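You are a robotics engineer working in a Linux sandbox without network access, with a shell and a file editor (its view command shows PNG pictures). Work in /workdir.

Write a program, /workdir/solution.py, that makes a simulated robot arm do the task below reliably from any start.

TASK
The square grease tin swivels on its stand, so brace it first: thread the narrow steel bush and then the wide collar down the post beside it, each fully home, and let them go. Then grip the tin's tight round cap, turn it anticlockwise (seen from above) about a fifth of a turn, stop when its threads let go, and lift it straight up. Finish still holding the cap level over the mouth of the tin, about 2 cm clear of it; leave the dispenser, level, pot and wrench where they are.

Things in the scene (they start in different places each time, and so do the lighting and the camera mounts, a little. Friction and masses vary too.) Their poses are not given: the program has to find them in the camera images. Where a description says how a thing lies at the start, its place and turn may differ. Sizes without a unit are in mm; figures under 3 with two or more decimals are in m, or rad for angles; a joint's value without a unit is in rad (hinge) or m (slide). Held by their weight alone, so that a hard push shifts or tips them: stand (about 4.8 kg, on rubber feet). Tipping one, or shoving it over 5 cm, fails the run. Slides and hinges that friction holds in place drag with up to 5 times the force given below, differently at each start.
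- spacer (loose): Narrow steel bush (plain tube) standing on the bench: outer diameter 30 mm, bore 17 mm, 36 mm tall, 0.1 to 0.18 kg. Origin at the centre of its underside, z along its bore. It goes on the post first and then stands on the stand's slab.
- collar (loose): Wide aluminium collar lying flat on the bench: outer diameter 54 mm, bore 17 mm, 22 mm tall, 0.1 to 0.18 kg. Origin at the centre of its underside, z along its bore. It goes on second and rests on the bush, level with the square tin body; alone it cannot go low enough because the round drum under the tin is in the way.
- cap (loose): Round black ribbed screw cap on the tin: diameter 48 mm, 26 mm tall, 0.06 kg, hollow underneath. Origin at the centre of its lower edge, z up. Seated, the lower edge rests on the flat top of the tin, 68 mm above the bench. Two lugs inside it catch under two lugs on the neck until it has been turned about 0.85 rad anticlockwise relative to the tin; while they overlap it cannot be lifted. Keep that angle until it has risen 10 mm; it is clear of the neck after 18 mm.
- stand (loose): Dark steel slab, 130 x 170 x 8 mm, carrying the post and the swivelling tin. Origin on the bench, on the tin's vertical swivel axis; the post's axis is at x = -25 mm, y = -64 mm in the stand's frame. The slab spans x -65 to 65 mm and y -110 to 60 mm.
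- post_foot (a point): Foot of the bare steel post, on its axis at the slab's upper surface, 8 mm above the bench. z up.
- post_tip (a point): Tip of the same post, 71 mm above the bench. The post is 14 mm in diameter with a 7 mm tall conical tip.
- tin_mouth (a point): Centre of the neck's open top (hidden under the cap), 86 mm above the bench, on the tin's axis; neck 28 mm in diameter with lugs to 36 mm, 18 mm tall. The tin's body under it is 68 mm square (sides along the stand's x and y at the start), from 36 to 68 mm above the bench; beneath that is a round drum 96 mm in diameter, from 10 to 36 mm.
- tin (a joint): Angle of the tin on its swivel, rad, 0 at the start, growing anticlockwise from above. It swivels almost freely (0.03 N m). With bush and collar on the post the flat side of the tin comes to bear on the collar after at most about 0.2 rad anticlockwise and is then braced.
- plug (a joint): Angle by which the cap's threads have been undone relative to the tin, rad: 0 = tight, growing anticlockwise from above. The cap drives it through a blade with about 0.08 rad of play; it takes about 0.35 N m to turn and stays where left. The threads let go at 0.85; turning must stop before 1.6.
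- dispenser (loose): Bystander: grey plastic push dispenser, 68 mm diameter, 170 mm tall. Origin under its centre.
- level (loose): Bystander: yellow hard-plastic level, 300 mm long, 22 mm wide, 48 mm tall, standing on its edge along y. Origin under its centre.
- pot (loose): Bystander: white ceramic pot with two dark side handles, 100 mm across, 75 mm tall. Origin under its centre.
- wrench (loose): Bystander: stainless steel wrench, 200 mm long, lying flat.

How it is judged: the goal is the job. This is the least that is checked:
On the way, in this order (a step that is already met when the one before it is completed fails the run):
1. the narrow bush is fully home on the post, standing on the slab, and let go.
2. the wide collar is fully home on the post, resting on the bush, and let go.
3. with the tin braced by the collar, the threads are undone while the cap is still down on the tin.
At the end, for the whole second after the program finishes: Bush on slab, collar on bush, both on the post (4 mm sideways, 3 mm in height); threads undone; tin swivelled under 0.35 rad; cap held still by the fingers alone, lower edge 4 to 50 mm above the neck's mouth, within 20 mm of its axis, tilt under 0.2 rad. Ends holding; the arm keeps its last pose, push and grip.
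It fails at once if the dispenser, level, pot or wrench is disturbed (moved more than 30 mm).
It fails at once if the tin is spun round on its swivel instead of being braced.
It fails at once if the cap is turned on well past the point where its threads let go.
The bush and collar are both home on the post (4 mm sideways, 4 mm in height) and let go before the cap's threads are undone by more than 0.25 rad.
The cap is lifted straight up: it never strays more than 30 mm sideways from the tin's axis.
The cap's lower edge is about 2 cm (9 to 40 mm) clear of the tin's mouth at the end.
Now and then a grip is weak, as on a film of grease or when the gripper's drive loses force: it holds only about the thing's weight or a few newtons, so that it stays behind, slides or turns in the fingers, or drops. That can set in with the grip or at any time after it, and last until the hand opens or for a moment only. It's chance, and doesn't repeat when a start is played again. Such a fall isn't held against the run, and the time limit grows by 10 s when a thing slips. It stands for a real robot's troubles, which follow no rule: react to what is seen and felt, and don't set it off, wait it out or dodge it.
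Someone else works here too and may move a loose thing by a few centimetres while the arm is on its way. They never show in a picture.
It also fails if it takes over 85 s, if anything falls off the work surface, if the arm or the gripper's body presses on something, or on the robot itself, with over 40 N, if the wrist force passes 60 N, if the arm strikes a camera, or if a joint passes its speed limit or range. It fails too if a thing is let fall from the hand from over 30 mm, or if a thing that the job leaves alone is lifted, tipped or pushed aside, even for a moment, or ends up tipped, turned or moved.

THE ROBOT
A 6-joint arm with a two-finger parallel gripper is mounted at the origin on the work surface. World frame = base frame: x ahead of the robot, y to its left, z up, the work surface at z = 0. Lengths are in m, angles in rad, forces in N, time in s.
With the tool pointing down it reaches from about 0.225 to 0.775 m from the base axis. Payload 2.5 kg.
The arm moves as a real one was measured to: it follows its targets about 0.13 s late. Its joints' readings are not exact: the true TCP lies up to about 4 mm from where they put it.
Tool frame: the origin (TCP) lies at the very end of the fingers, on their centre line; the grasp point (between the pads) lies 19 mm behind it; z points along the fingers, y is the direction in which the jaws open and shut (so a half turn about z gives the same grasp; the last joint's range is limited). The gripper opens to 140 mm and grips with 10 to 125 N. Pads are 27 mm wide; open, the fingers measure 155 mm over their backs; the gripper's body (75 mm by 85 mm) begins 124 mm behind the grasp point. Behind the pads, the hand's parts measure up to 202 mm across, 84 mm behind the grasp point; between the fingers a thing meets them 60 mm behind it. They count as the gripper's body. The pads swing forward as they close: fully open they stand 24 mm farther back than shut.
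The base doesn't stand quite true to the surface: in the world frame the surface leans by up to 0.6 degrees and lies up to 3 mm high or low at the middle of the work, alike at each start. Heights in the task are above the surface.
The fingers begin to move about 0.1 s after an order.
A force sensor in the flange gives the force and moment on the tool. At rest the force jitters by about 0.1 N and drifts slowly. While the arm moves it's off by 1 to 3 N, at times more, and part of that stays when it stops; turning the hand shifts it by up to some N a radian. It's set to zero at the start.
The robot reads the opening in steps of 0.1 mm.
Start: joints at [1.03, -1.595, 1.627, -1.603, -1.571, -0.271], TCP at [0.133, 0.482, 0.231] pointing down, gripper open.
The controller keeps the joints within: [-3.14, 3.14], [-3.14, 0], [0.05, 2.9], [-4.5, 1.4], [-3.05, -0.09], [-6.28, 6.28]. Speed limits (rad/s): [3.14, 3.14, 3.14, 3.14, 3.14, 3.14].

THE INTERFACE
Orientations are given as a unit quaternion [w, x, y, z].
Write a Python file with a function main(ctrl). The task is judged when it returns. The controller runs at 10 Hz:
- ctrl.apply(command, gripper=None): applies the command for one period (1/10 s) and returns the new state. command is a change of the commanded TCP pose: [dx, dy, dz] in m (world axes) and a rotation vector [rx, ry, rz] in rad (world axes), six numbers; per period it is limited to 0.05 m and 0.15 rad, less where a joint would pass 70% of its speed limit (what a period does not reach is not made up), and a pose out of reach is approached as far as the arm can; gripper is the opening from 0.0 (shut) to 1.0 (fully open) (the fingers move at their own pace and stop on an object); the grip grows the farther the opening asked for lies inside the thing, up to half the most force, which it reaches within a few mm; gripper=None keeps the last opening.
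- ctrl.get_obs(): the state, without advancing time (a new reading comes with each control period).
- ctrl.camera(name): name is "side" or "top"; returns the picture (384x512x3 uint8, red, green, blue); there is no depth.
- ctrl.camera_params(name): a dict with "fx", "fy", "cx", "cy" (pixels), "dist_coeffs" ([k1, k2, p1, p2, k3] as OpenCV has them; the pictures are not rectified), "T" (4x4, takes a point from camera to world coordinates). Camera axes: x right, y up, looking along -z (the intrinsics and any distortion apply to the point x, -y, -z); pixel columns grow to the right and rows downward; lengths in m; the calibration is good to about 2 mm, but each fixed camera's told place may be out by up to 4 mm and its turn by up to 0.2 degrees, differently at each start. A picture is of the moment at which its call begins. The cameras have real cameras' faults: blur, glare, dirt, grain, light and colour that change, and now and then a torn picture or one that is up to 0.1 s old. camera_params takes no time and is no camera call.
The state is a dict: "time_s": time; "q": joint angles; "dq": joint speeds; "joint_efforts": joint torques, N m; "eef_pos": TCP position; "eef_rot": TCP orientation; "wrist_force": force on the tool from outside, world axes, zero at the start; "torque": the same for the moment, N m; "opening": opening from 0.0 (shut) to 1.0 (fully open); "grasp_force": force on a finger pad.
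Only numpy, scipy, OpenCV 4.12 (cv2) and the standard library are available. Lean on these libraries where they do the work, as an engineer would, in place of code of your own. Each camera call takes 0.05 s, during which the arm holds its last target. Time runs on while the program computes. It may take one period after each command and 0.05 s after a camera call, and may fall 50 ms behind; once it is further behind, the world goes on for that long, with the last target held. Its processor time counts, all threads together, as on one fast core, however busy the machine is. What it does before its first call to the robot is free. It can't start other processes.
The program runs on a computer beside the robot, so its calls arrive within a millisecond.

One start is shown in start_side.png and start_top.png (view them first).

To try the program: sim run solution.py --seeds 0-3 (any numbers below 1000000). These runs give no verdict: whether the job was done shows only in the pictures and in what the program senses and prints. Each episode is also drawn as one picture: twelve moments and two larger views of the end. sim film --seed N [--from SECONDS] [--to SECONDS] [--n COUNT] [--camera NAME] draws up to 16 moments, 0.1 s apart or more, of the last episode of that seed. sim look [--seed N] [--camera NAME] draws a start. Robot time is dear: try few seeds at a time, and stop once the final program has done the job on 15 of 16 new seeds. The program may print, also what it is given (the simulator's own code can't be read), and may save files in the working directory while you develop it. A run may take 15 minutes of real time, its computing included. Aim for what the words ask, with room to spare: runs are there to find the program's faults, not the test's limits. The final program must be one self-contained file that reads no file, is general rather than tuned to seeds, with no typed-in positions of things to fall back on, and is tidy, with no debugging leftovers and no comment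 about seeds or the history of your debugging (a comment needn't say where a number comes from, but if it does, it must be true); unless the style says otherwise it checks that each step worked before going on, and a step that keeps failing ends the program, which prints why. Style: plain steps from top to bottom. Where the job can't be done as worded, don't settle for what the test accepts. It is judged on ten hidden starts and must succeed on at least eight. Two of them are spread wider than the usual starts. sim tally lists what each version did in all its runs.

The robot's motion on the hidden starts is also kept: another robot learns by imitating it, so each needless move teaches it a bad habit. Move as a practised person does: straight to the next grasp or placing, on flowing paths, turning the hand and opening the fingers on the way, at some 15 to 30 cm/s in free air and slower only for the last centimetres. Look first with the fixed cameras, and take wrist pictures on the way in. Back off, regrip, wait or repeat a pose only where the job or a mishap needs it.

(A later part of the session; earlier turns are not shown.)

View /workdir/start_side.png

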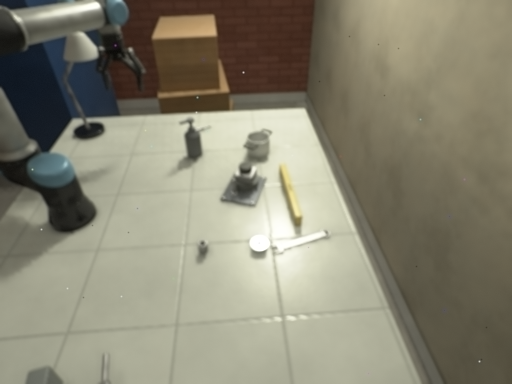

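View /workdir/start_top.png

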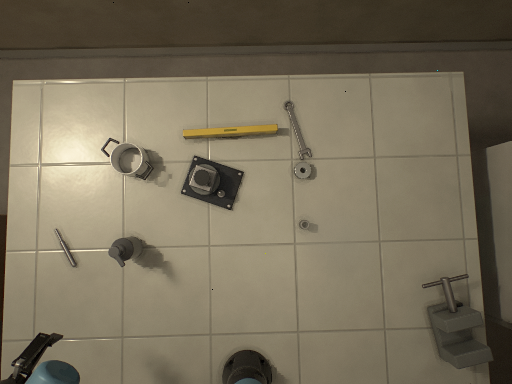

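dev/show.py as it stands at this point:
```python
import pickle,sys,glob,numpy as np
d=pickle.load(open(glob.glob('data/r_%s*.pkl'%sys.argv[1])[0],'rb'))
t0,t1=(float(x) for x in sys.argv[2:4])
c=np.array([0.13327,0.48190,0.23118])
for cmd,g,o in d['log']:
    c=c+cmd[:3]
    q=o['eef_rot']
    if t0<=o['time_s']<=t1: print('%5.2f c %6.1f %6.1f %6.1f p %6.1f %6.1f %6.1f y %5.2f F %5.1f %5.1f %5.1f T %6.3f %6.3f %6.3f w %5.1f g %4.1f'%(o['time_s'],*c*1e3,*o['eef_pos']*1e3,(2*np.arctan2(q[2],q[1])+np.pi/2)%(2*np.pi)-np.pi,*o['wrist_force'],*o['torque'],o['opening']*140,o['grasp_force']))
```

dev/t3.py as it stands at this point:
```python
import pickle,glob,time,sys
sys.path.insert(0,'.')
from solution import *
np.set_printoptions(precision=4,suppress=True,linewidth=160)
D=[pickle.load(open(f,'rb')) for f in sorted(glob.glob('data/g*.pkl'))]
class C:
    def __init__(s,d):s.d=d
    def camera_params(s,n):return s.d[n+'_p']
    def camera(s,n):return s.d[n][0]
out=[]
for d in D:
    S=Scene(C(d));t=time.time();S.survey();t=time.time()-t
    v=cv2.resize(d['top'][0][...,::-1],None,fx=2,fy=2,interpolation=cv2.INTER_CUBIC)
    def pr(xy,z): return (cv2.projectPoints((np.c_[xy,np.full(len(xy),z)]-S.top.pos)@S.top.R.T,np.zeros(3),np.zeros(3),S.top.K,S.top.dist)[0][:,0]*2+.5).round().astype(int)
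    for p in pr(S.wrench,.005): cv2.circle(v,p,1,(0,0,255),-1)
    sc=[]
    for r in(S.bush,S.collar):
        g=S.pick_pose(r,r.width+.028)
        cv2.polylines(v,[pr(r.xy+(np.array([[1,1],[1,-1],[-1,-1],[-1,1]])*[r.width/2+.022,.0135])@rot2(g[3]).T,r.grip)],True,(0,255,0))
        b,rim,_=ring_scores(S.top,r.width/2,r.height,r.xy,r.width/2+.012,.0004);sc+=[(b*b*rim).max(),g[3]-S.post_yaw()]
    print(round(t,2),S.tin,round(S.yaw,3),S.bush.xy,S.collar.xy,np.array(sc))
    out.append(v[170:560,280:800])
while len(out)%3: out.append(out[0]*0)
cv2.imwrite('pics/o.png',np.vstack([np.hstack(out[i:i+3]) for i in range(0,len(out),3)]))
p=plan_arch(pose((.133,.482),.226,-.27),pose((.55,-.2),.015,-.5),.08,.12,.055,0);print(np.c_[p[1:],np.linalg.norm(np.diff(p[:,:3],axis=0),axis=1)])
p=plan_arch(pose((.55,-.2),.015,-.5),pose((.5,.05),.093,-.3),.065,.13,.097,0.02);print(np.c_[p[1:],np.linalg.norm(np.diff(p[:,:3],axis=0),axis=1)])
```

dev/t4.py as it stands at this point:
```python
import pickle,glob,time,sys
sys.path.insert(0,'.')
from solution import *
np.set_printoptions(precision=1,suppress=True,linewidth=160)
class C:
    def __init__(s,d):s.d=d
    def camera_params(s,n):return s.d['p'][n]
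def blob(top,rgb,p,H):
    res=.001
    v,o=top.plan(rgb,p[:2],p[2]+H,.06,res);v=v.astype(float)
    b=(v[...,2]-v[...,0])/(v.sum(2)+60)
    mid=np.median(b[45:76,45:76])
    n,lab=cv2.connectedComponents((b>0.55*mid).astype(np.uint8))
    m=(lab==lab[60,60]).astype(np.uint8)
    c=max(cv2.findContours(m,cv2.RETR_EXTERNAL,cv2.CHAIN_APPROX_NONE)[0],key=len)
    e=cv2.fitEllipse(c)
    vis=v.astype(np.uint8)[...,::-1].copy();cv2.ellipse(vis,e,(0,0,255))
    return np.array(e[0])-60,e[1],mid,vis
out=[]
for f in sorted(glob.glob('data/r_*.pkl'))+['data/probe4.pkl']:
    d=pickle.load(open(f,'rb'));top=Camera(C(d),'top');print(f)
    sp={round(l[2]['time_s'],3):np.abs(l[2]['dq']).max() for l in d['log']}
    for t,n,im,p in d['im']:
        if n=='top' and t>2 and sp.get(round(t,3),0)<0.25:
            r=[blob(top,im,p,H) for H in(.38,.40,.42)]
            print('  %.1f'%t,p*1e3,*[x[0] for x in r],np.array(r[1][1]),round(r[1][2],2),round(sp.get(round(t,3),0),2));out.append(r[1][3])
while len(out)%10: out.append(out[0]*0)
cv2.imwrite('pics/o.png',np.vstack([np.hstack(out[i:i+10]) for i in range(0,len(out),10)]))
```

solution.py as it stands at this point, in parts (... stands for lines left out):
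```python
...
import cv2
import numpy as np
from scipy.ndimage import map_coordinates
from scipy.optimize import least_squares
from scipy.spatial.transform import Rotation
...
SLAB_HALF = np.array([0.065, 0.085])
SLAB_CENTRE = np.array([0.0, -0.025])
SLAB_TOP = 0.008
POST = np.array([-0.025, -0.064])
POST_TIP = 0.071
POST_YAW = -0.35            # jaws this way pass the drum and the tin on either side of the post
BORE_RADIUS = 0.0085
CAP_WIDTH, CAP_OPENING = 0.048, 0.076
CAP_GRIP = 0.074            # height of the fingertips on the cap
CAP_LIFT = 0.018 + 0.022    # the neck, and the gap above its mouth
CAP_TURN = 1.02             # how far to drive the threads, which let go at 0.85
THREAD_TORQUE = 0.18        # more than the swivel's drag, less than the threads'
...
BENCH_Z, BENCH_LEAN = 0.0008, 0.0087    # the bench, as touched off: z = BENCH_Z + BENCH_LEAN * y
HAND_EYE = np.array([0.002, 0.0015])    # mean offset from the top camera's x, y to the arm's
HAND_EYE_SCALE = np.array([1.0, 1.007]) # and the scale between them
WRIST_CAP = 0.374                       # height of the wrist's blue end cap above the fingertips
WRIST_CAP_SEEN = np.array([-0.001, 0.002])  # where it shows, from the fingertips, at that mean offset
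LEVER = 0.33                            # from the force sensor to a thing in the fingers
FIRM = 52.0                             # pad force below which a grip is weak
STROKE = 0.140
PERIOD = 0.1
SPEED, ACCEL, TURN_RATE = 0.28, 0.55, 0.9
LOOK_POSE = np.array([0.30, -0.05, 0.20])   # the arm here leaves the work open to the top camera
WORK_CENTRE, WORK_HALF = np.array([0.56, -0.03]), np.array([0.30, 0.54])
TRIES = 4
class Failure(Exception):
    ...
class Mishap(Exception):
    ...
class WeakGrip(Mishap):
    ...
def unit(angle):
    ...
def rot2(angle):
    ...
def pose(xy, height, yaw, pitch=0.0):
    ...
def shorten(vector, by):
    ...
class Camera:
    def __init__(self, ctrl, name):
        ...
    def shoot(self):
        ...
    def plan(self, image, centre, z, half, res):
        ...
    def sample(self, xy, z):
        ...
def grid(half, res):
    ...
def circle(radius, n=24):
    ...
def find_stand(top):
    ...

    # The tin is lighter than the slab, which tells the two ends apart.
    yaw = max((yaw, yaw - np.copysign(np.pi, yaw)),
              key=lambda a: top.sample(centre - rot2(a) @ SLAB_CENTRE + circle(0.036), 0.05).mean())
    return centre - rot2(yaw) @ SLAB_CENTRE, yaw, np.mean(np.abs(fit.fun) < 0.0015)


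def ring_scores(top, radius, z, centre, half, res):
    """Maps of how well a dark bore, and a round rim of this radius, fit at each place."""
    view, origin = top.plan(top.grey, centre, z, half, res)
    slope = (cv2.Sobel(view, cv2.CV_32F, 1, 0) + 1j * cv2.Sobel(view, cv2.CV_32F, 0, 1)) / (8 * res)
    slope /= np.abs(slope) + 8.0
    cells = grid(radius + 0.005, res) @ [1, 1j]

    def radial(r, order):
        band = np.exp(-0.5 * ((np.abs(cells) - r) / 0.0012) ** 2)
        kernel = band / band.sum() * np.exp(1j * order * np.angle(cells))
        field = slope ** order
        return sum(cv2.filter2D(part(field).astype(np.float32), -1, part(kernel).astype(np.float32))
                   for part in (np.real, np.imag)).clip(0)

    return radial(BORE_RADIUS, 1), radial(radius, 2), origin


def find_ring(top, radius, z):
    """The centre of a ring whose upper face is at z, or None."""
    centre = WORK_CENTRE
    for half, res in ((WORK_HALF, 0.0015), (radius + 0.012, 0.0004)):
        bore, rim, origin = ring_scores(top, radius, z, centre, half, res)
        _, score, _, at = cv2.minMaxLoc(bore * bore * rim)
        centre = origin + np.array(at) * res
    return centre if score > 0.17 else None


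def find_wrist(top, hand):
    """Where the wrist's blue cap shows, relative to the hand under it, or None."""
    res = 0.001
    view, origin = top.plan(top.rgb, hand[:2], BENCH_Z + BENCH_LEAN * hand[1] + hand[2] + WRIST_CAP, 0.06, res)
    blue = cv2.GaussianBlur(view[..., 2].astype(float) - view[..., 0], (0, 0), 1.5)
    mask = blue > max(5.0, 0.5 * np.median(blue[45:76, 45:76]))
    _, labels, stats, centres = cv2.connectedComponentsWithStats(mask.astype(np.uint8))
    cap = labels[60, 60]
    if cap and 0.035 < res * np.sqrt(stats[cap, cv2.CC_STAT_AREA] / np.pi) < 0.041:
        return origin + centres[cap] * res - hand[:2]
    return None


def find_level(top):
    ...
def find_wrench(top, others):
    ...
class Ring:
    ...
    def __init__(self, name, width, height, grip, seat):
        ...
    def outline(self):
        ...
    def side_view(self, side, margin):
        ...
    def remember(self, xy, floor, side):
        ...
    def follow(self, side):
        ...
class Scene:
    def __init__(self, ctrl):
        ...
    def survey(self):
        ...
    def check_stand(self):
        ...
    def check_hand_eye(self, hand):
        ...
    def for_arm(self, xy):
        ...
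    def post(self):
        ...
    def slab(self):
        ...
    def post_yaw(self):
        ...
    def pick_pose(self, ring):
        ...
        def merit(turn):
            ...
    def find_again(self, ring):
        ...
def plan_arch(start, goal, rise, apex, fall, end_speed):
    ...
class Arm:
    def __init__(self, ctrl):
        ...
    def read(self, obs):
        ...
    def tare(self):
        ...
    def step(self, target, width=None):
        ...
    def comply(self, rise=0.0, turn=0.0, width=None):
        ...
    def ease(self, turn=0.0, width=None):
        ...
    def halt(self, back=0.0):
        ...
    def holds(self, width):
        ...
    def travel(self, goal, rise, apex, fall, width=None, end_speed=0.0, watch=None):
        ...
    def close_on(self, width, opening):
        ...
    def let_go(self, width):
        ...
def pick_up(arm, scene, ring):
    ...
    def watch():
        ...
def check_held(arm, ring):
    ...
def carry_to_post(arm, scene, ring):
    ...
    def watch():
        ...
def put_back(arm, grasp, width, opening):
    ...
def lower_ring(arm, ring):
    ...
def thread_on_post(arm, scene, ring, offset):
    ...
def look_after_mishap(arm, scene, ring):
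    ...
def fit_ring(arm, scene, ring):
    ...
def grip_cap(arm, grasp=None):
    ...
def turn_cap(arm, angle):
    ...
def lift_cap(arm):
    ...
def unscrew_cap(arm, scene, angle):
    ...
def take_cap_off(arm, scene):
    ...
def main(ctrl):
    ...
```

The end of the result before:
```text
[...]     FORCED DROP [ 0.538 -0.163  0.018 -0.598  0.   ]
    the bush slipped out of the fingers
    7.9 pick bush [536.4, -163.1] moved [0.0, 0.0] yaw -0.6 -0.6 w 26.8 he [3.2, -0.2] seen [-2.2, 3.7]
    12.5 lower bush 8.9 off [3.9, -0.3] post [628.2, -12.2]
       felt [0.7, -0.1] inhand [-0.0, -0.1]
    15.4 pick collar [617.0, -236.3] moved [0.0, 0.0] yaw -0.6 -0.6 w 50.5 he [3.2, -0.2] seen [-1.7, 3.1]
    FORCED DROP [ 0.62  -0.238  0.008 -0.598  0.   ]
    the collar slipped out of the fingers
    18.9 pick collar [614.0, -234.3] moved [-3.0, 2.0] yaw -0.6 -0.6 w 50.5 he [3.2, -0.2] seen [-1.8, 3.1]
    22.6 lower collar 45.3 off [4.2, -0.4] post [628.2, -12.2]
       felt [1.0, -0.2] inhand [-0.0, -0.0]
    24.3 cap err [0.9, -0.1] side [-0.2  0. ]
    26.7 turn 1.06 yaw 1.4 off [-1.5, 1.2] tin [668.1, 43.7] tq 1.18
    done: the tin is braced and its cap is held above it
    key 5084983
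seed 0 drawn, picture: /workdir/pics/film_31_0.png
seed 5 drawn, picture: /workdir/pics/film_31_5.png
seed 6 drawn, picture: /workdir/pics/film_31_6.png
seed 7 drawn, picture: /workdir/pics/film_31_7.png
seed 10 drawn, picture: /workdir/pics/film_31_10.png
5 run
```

```bash
cd /workdir; mkdir -p data/keep; for k in 4826413 5104004 4715036 4878235; do cp data/r_$k.pkl data/keep/a_$k.pkl; done; cat > dev/looks.py <<'E'
import pickle,glob,sys,numpy as np,cv2
out=[]
for f in sys.argv[1:]:
    d=pickle.load(open(f,'rb'));last=-9
    for t,n,im,p in d['im']:
        if n=='top' and abs(p[0]-.3)<.02 and abs(p[1]+.05)<.02 and t>last+2:
            last=t;v=cv2.resize(im[110:290,150:380,::-1],None,fx=4,fy=4,interpolation=cv2.INTER_CUBIC)
            cv2.putText(v,'%s %.1f'%(f[-11:],t),(5,20),0,.7,(0,0,255),2);out.append(v)
while len(out)%2: out.append(out[0]*0)
cv2.imwrite('pics/o.png',np.vstack([np.hstack(out[i:i+2]) for i in range(0,len(out),2)]))
E
python3 dev/looks.py data/keep/a_*; python3 dev/show.py 4878 25.5 29
```

View /workdir/pics/o.png

```text
25.52 c  571.7  201.3   77.6 p  571.9  201.3   77.7 y  0.82 F  -8.4  -3.2   2.7 T -0.263  1.234 -1.005 w  44.8 g 61.9
25.62 c  571.4  201.2   77.6 p  571.7  201.2   77.7 y  0.90 F  -7.6  -3.4   2.5 T -0.375  0.989 -0.984 w  44.8 g 61.9
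25.72 c  571.1  201.1   77.7 p  571.4  201.1   77.7 y  0.97 F  -8.2  -2.9   2.2 T -0.401  0.613 -0.952 w  44.8 g 61.8
25.82 c  571.0  201.1   77.7 p  571.3  201.0   77.8 y  0.98 F  -5.7  -3.2   0.2 T -0.244 -0.049 -0.819 w  44.8 g 61.8
25.92 c  571.0  201.1   77.7 p  571.4  201.0   77.7 y  0.94 F  -2.6  -2.3  -1.9 T -0.077 -0.830 -0.471 w  44.7 g 61.9
26.02 c  571.2  201.0   77.7 p  571.4  201.0   77.8 y  0.89 F  -4.2  -1.9   1.2 T -0.141 -0.463 -0.471 w  44.7 g 62.1
26.12 c  571.3  201.0   77.7 p  571.5  201.0   77.9 y  0.86 F  -3.8  -2.6   1.1 T -0.122 -0.311 -0.378 w  44.7 g 62.1
26.22 c  571.3  201.0   78.5 p  571.5  201.0   78.0 y  0.83 F  -4.2  -1.6  -2.3 T  0.009 -0.534 -0.303 w  44.7 g 61.9
26.32 c  571.4  201.0   79.3 p  571.4  201.0   78.1 y  0.82 F  -1.8  -1.4  -8.6 T  0.196 -1.224 -0.301 w  44.7 g 62.3
26.42 c  571.7  201.1   80.5 p  571.3  201.0   78.5 y  0.81 F  -0.4  -1.6 -14.5 T  0.298 -1.728 -0.361 w  44.7 g 62.8
26.52 c  571.7  201.1   77.7 p  571.4  200.9   78.9 y  0.81 F  -4.4  -2.2  -6.2 T -0.098 -0.420 -0.382 w  44.6 g 63.4
26.62 c  571.8  201.1   77.5 p  571.7  200.9   78.5 y  0.82 F -11.0  -3.6   8.8 T -0.577  1.729 -0.464 w  44.7 g 64.7
26.72 c  571.3  200.9   77.7 p  571.7  200.9   78.5 y  0.84 F -12.0  -3.8  11.6 T -0.672  2.206 -0.635 w  44.7 g 64.9
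26.82 c  570.6  200.7   78.1 p  571.5  200.8   78.5 y  0.89 F -10.5  -3.6   9.1 T -0.420  1.416 -0.817 w  44.7 g 64.7
26.92 c  570.2  200.6   78.3 p  571.2  200.7   78.5 y  0.96 F  -5.5  -1.7   3.0 T  0.018 -0.009 -0.908 w  44.7 g 64.3
27.02 c  570.2  200.6   78.3 p  570.9  200.7   78.7 y  1.03 F  -3.0  -2.6   1.3 T  0.160 -0.742 -0.894 w  44.7 g 64.1
27.12 c  570.4  200.6   78.3 p  570.8  200.7   78.7 y  1.04 F  -2.2  -1.9  -0.7 T  0.200 -0.966 -0.788 w  44.7 g 64.0
27.22 c  570.6  200.7   78.3 p  571.0  200.6   78.7 y  1.01 F  -2.4  -1.3  -0.3 T  0.259 -1.139 -0.510 w  44.7 g 63.9
27.32 c  570.9  200.7   78.3 p  571.1  200.7   78.7 y  0.96 F  -3.0  -1.4   0.7 T  0.162 -0.678 -0.418 w  44.7 g 64.1
27.42 c  571.1  200.8   78.3 p  571.2  200.8   78.8 y  0.92 F  -4.9  -1.6   3.7 T  0.012 -0.145 -0.337 w  44.7 g 64.2
27.52 c  571.1  200.8   79.1 p  571.3  200.8   78.8 y  0.89 F  -4.6  -0.9   1.7 T  0.077 -0.182 -0.285 w  44.7 g 64.0
27.62 c  571.1  200.8   79.9 p  571.2  200.8   79.0 y  0.88 F  -3.3  -0.5  -5.1 T  0.262 -0.847 -0.295 w  44.7 g 63.5
27.72 c  571.3  200.8   81.1 p  571.0  200.8   79.3 y  0.88 F  -1.9  -0.8  -9.7 T  0.288 -1.251 -0.321 w  44.6 g 63.2
27.82 c  571.6  200.9   82.7 p  571.1  200.8   80.3 y  0.88 F  -3.7  -2.0  -8.5 T -0.010 -0.706 -0.299 w  44.6 g 63.2
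27.92 c  571.7  200.9   86.3 p  571.2  200.6   82.0 y  0.88 F  -5.7  -4.0  -6.5 T -0.630  0.083 -0.231 w  44.6 g 63.4
28.02 c  571.7  200.8   92.3 p  571.4  200.5   85.4 y  0.88 F  -6.4  -4.0  -2.0 T -0.813  0.461 -0.027 w  44.6 g 63.7
28.12 c  571.6  200.6  100.7 p  571.5  200.5   91.0 y  0.88 F  -7.1  -3.1  -1.7 T -0.513  0.378 -0.025 w  44.7 g 63.8
28.22 c  571.5  200.5  109.5 p  571.6  200.6   98.7 y  0.88 F  -7.1  -1.7  -1.5 T -0.077  0.201 -0.018 w  44.7 g 63.8
28.32 c  571.5  200.5  115.5 p  571.6  200.5  106.8 y  0.88 F  -6.3  -1.8  -0.8 T -0.069  0.190  0.003 w  44.7 g 63.8
28.42 c  571.5  200.5  118.3 p  571.6  200.5  113.2 y  0.88 F  -7.0  -2.2  -0.3 T -0.063  0.188 -0.014 w  44.7 g 63.8
28.52 c  571.5  200.5  118.3 p  571.6  200.5  116.9 y  0.88 F  -6.2  -3.1  -1.0 T -0.079  0.194 -0.001 w  44.7 g 63.8
28.62 c  571.5  200.5  118.3 p  571.6  200.5  118.1 y  0.88 F  -5.6  -2.1  -1.5 T -0.080  0.180 -0.014 w  44.7 g 63.8
28.72 c  571.5  200.5  118.3 p  571.5  200.5  118.2 y  0.88 F  -5.2  -1.7  -1.4 T -0.055  0.174 -0.016 w  44.7 g 63.8
```

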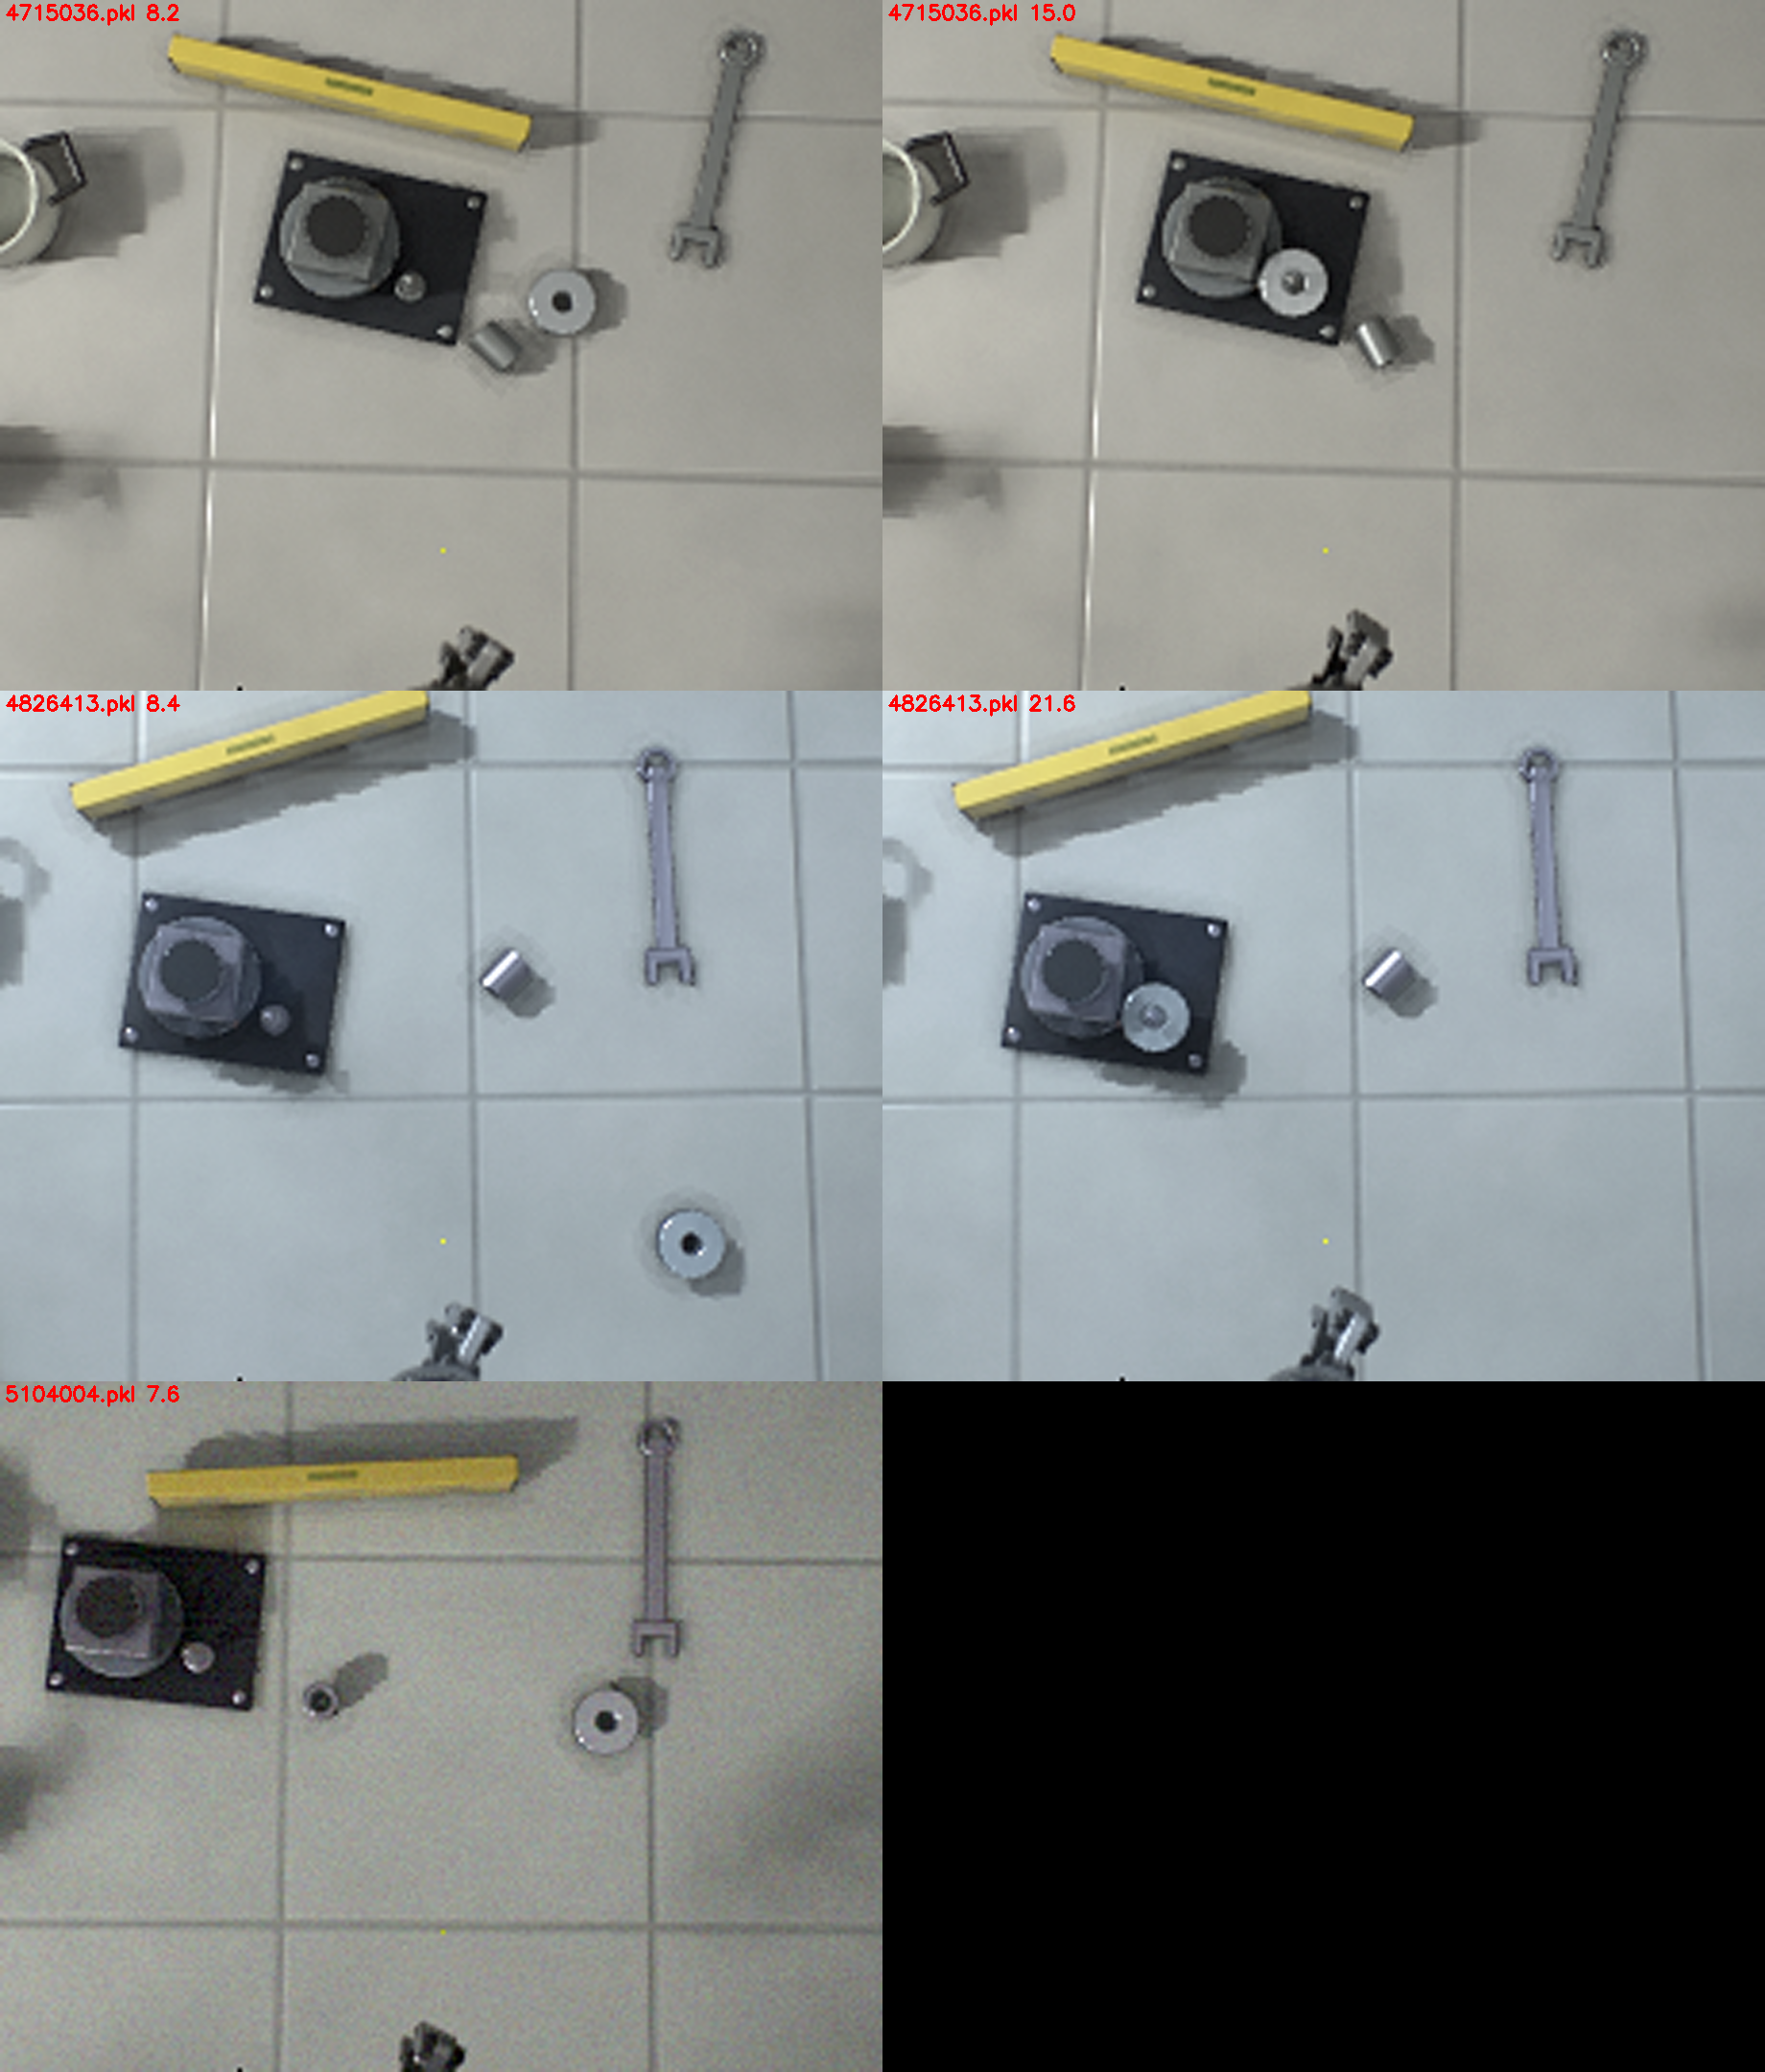

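```bash
cd /workdir; python3 - <<'E'
s=open('solution.py').read()
def rep(a,b):
    global s
    assert s.count(a)==1,(a,s.count(a));s=s.replace(a,b)
a=s.index('def ring_scores');b=s.index('def find_ring')
s=s[:a]+'''def edge_field(top, centre, z, half, res):
    """Brightness slopes on the plane at z, as complex numbers that near length 1 at any clear edge."""
    view, origin = top.plan(top.grey, centre, z, half, res)
    slope = (cv2.Sobel(view, cv2.CV_32F, 1, 0) + 1j * cv2.Sobel(view, cv2.CV_32F, 0, 1)) / (8 * res)
    return slope / (np.abs(slope) + 8.0), origin


def agreement(field, weight, direction):
    """Map of the weighted mean of the field's component along a pattern of directions."""
    kernel = weight / weight.sum() * np.exp(1j * direction)
    return sum(cv2.filter2D(part(field).astype(np.float32), -1, part(kernel).astype(np.float32))
               for part in (np.real, np.imag)).clip(0)


def band(distance):
    return np.exp(-0.5 * (distance / 0.0012) ** 2)


def ring_scores(top, radius, z, centre, half, res):
    """Maps of how well a dark bore, and a round rim of this radius, fit at each place."""
    field, origin = edge_field(top, centre, z, half, res)
    cells = grid(radius + 0.005, res) @ [1, 1j]
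    bore = agreement(field, band(np.abs(cells) - BORE_RADIUS), np.angle(cells))
    rim = agreement(field ** 2, band(np.abs(cells) - radius), 2 * np.angle(cells))
    return bore, rim, origin


'''+s[b:]
rep('''def find_wrist(top''','''def find_lying(top, before, ring, ignore):
    """Centre and axis direction of a ring on its side, where the picture differs from `before`."""
    radius, end = ring.width / 2, ring.height / 2
    change = cv2.GaussianBlur(top.grey - before, (0, 0), 0.8)
    change = np.minimum(np.abs(change - cv2.blur(change, (41, 41))) / 0.15, 1)
    centre, axis = WORK_CENTRE, 0.0
    for half, res, turns in ((WORK_HALF, 0.002, np.arange(0, np.pi, 0.2)),
                             (0.036, 0.001, np.arange(-0.3, 0.31, 0.04))):
        field, origin = edge_field(top, centre, radius, half, res)
        field = field ** 2
        new = cv2.blur(top.plan(change, centre, radius, half, res)[0], (round(ring.width / res),) * 2)
        for xy, reach in ignore:
            cv2.circle(new, ((xy - origin) / res).astype(int).tolist(), round(reach / res), 0, -1)
        matches = []
        for a in axis + turns:
            along, across = np.abs(grid(0.028, res) @ rot2(a)).transpose(2, 0, 1)
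            # Its flanks and the shading between them run along the axis, its ends across it.
            flanks = agreement(field, band(across - radius) * (along < end - 0.002), 2 * a + np.pi)
            shading = agreement(field, 1.0 * (across < radius - 0.003) * (along < end - 0.004), 2 * a + np.pi)
            ends = agreement(field, band(along - end) * (across < radius - 0.002), 2 * a)
            _, score, _, at = cv2.minMaxLoc(new * np.cbrt(flanks * shading * ends))
            matches.append((score, origin + np.array(at) * res, a))
        score, centre, axis = max(matches, key=lambda m: m[0])
    return centre, axis, score


def find_wrist(top''')
open('solution.py','w').write(s)
E
cat > dev/t6.py <<'E'
import pickle,glob,time,sys
sys.path.insert(0,'.')
from solution import *
np.set_printoptions(precision=3,suppress=True,linewidth=160)
class C:
    def __init__(s,d):s.d=d;s.cur={n:[x[2] for x in d['im'] if x[1]==n][0] for n in('top','side')}
    def camera_params(s,n):return s.d['p'][n]
    def camera(s,n):return s.cur[n]
out=[]
for f in sorted(glob.glob('data/keep/*.pkl')+glob.glob('data/r_*.pkl')):
    d=pickle.load(open(f,'rb'));c=C(d);S=Scene(c)
    try:S.survey()
    except Failure: continue
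    g0=S.top.grey;last=-9
    def home(r):
        _,rim,_=ring_scores(S.top,r.width/2,r.seat+r.height,S.post(),r.width/2+.012,.001);n=len(rim)//2
        face=S.top.sample(S.post()+circle(r.width/2-.003),r.seat+r.height)
        slab=np.median(S.top.sample(S.tin+(np.array([.03,-.075])+circle(.012))@rot2(S.yaw).T,.008))
        return np.array([rim[n-3:n+4,n-3:n+4].max(),np.percentile(face,15)-slab,face.mean()-slab])
    print(f,'bare',home(S.bush),home(S.collar))
    for t,n,im,p in d['im']:
        if n=='top' and t>last+2 and t>2:
            last=t;c.cur['top']=im;S.top.shoot()
            if find_stand(S.top)[2]>.8: print('    %.1f'%t,p,home(S.bush),home(S.collar))
            if abs(p[0]-.3)<.02 and abs(p[1]+.05)<.02:
                t0=time.time();xy,a,sc=find_lying(S.top,g0,S.bush,[(LOOK_POSE[:2]-[.05,0],.1)]);print('       lying',xy,round(a,2),round(sc,3),round(time.time()-t0,2))
                v=np.ascontiguousarray(S.top.plan(im,xy,.015,.05,.0004)[0][...,::-1])
                cv2.polylines(v,[(125+(np.array([[1,1],[1,-1],[-1,-1],[-1,1]])*[.018,.015])@rot2(a).T/.0004).round().astype(int)],True,(0,255,0))
                cv2.line(v,(125,125),(125+40*unit(a)).astype(int).tolist(),(0,0,255));out.append(v)
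while len(out)%6: out.append(out[0]*0)
cv2.imwrite('pics/o.png',np.vstack([np.hstack(out[i:i+6]) for i in range(0,len(out),6)]))
E
python3 dev/t6.py
```

View /workdir/pics/o.png

```text
data/keep/a_4715036.pkl bare [ 0.438 -0.319  0.213] [ 0.03  -0.169  0.104]
    4.8 [ 0.399 -0.323  0.014] [ 0.444 -0.31   0.236] [ 0.017 -0.136  0.121]
    8.2 [ 0.306 -0.053  0.201] [ 0.466 -0.291  0.235] [ 0.039 -0.145  0.115]
       lying [ 0.549 -0.098] 0.82 0.489 0.88
    11.2 [ 0.589 -0.15   0.005] [ 0.42  -0.312  0.216] [ 0.045 -0.2    0.103]
    15.0 [ 0.306 -0.05   0.201] [0.248 1.179 1.265] [0.799 0.683 1.091]
       lying [ 0.553 -0.097] 0.54 0.393 0.88
data/keep/a_4826413.pkl bare [ 0.419 -0.475 -0.193] [ 0.108 -0.354 -0.23 ]
    4.8 [ 0.641 -0.204  0.015] [ 0.42  -0.47  -0.216] [ 0.147 -0.392 -0.266]
    8.4 [ 0.306 -0.052  0.201] [ 0.418 -0.487 -0.197] [ 0.149 -0.374 -0.243]
       lying [ 0.584 -0.132] 2.34 0.44 0.87
    11.1 [ 0.373 -0.27   0.004] [ 0.412 -0.496 -0.206] [ 0.105 -0.368 -0.249]
    14.5 [ 0.402 -0.239  0.004] [ 0.442 -0.468 -0.197] [ 0.116 -0.374 -0.244]
    21.6 [ 0.306 -0.048  0.201] [0.115 0.439 0.646] [0.76  0.346 0.571]
       lying [ 0.584 -0.132] 2.34 0.434 0.88
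data/keep/a_4878235.pkl bare [ 0.448 -0.264 -0.006] [ 0.051 -0.305 -0.067]
    4.4 [ 0.608 -0.082  0.016] [ 0.416 -0.246  0.005] [ 0.069 -0.326 -0.06 ]
    14.0 [ 0.448 -0.174  0.005] [0.641 0.229 0.328] [ 0.091 -0.352 -0.093]
    17.9 [ 0.463 -0.167  0.005] [0.634 0.223 0.328] [ 0.111 -0.353 -0.093]
data/keep/a_5104004.pkl bare [ 0.452 -0.42   0.335] [0.113 0.003 0.177]
    4.3 [ 0.527 -0.099  0.016] [ 0.469 -0.443  0.254] [ 0.115 -0.056  0.089]
    7.6 [ 0.306 -0.049  0.201] [ 0.432 -0.39   0.256] [ 0.121 -0.088  0.05 ]
       lying [ 0.575 -0.245] 0.46 0.164 0.89
    18.1 [ 0.564 -0.211  0.005] [0.691 0.862 0.984] [ 0.05  -0.278  0.013]
data/r_4715036.pkl bare [ 0.438 -0.319  0.213] [ 0.03  -0.169  0.104]
    4.8 [ 0.399 -0.323  0.014] [ 0.444 -0.31   0.236] [ 0.017 -0.136  0.121]
    8.2 [ 0.306 -0.053  0.201] [ 0.466 -0.291  0.235] [ 0.039 -0.145  0.115]
       lying [ 0.549 -0.098] 0.82 0.489 0.89
    11.2 [ 0.589 -0.15   0.005] [ 0.42  -0.312  0.216] [ 0.045 -0.2    0.103]
    15.0 [ 0.306 -0.05   0.201] [0.248 1.179 1.265] [0.799 0.683 1.091]
       lying [ 0.553 -0.097] 0.54 0.393 0.91
data/r_4719160.pkl bare [ 0.374 -0.242 -0.017] [ 0.044 -0.303 -0.118]
       lying [0.582 0.059] 1.82 0.193 0.86
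data/r_4740551.pkl bare [0.376 0.006 0.153] [ 0.015 -0.075  0.144]
    5.5 [0.33  0.1   0.002] [0.376 0.006 0.153] [ 0.015 -0.075  0.144]
    10.2 [ 0.33 -0.1  -0.  ] [0.417 0.005 0.137] [ 0.01  -0.137  0.112]
    15.3 [ 0.48  -0.42  -0.003] [ 0.384 -0.007  0.141] [ 0.002 -0.12   0.134]
    20.1 [ 0.66 -0.1  -0.  ] [ 0.388 -0.865 -0.713] [ 0.    -1.    -0.713]
data/r_4808680.pkl bare [ 0.315 -0.576 -0.144] [ 0.047 -0.467 -0.272]
    4.5 [ 0.529 -0.184  0.015] [ 0.384 -0.627 -0.182] [ 0.137 -0.529 -0.326]
    13.3 [ 0.393 -0.342  0.004] [0.625 0.193 0.393] [ 0.14  -0.519 -0.383]
    23.2 [0.492 0.167 0.117] [0.192 0.324 0.532] [0.596 0.259 0.534]
data/r_4814323.pkl bare [0.328 0.032 0.183] [ 0.114 -0.097  0.146]
    4.2 [ 0.597 -0.13   0.021] [ 0.234 -0.032  0.186] [ 0.099 -0.138  0.132]
    11.9 [ 0.53  -0.253  0.01 ] [0.736 0.584 0.753] [ 0.119 -0.29   0.021]
data/r_4826413.pkl bare [ 0.419 -0.475 -0.193] [ 0.108 -0.354 -0.23 ]
    4.8 [ 0.641 -0.204  0.015] [ 0.42  -0.47  -0.216] [ 0.147 -0.392 -0.266]
    8.4 [ 0.306 -0.052  0.201] [ 0.418 -0.487 -0.197] [ 0.149 -0.374 -0.243]
       lying [ 0.584 -0.132] 2.34 0.44 0.86
    11.1 [ 0.373 -0.27   0.004] [ 0.412 -0.496 -0.206] [ 0.105 -0.368 -0.249]
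    14.5 [ 0.402 -0.239  0.004] [ 0.442 -0.468 -0.197] [ 0.116 -0.374 -0.244]
    21.6 [ 0.306 -0.048  0.201] [0.115 0.439 0.646] [0.76  0.346 0.571]
       lying [ 0.584 -0.132] 2.34 0.434 0.85
data/r_4878235.pkl bare [ 0.448 -0.264 -0.006] [ 0.051 -0.305 -0.067]
    4.4 [ 0.608 -0.082  0.016] [ 0.416 -0.246  0.005] [ 0.069 -0.326 -0.06 ]
    14.0 [ 0.448 -0.174  0.005] [0.641 0.229 0.328] [ 0.091 -0.352 -0.093]
    17.9 [ 0.463 -0.167  0.005] [0.634 0.223 0.328] [ 0.111 -0.353 -0.093]
data/r_4957457.pkl bare [ 0.464 -0.21   0.112] [ 0.1   -0.172  0.008]
    4.5 [ 0.662 -0.166  0.021] [ 0.426 -0.193  0.093] [ 0.063 -0.173  0.004]
    12.5 [ 0.568 -0.387  0.008] [0.742 0.38  0.574] [ 0.104 -0.229 -0.043]
data/r_5022349.pkl bare [ 0.372 -0.3    0.163] [ 0.097 -0.159  0.028]
    4.2 [ 0.482 -0.135  0.015] [ 0.405 -0.32   0.174] [ 0.03  -0.121  0.062]
    12.8 [ 0.557 -0.358  0.003] [0.641 0.609 0.822] [ 0.082 -0.253 -0.037]
data/r_5084983.pkl bare [ 0.373 -0.457  0.112] [ 0.03  -0.087  0.078]
    4.5 [ 0.539 -0.163  0.015] [ 0.397 -0.443  0.108] [ 0.028 -0.084  0.077]
    7.8 [ 0.54  -0.165  0.015] [ 0.385 -0.445  0.102] [ 0.045 -0.106  0.06 ]
    15.4 [ 0.621 -0.238  0.005] [0.754 0.286 0.606] [ 0.096 -0.215 -0.009]
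    18.8 [ 0.618 -0.236  0.005] [0.775 0.309 0.608] [ 0.102 -0.229 -0.019]
data/r_5104004.pkl bare [ 0.452 -0.42   0.335] [0.113 0.003 0.177]
    4.3 [ 0.527 -0.099  0.016] [ 0.469 -0.443  0.254] [ 0.115 -0.056  0.089]
    7.6 [ 0.306 -0.049  0.201] [ 0.432 -0.39   0.256] [ 0.121 -0.088  0.05 ]
       lying [ 0.575 -0.245] 0.46 0.164 0.84
    18.1 [ 0.564 -0.211  0.005] [0.691 0.862 0.984] [ 0.05  -0.278  0.013]
```

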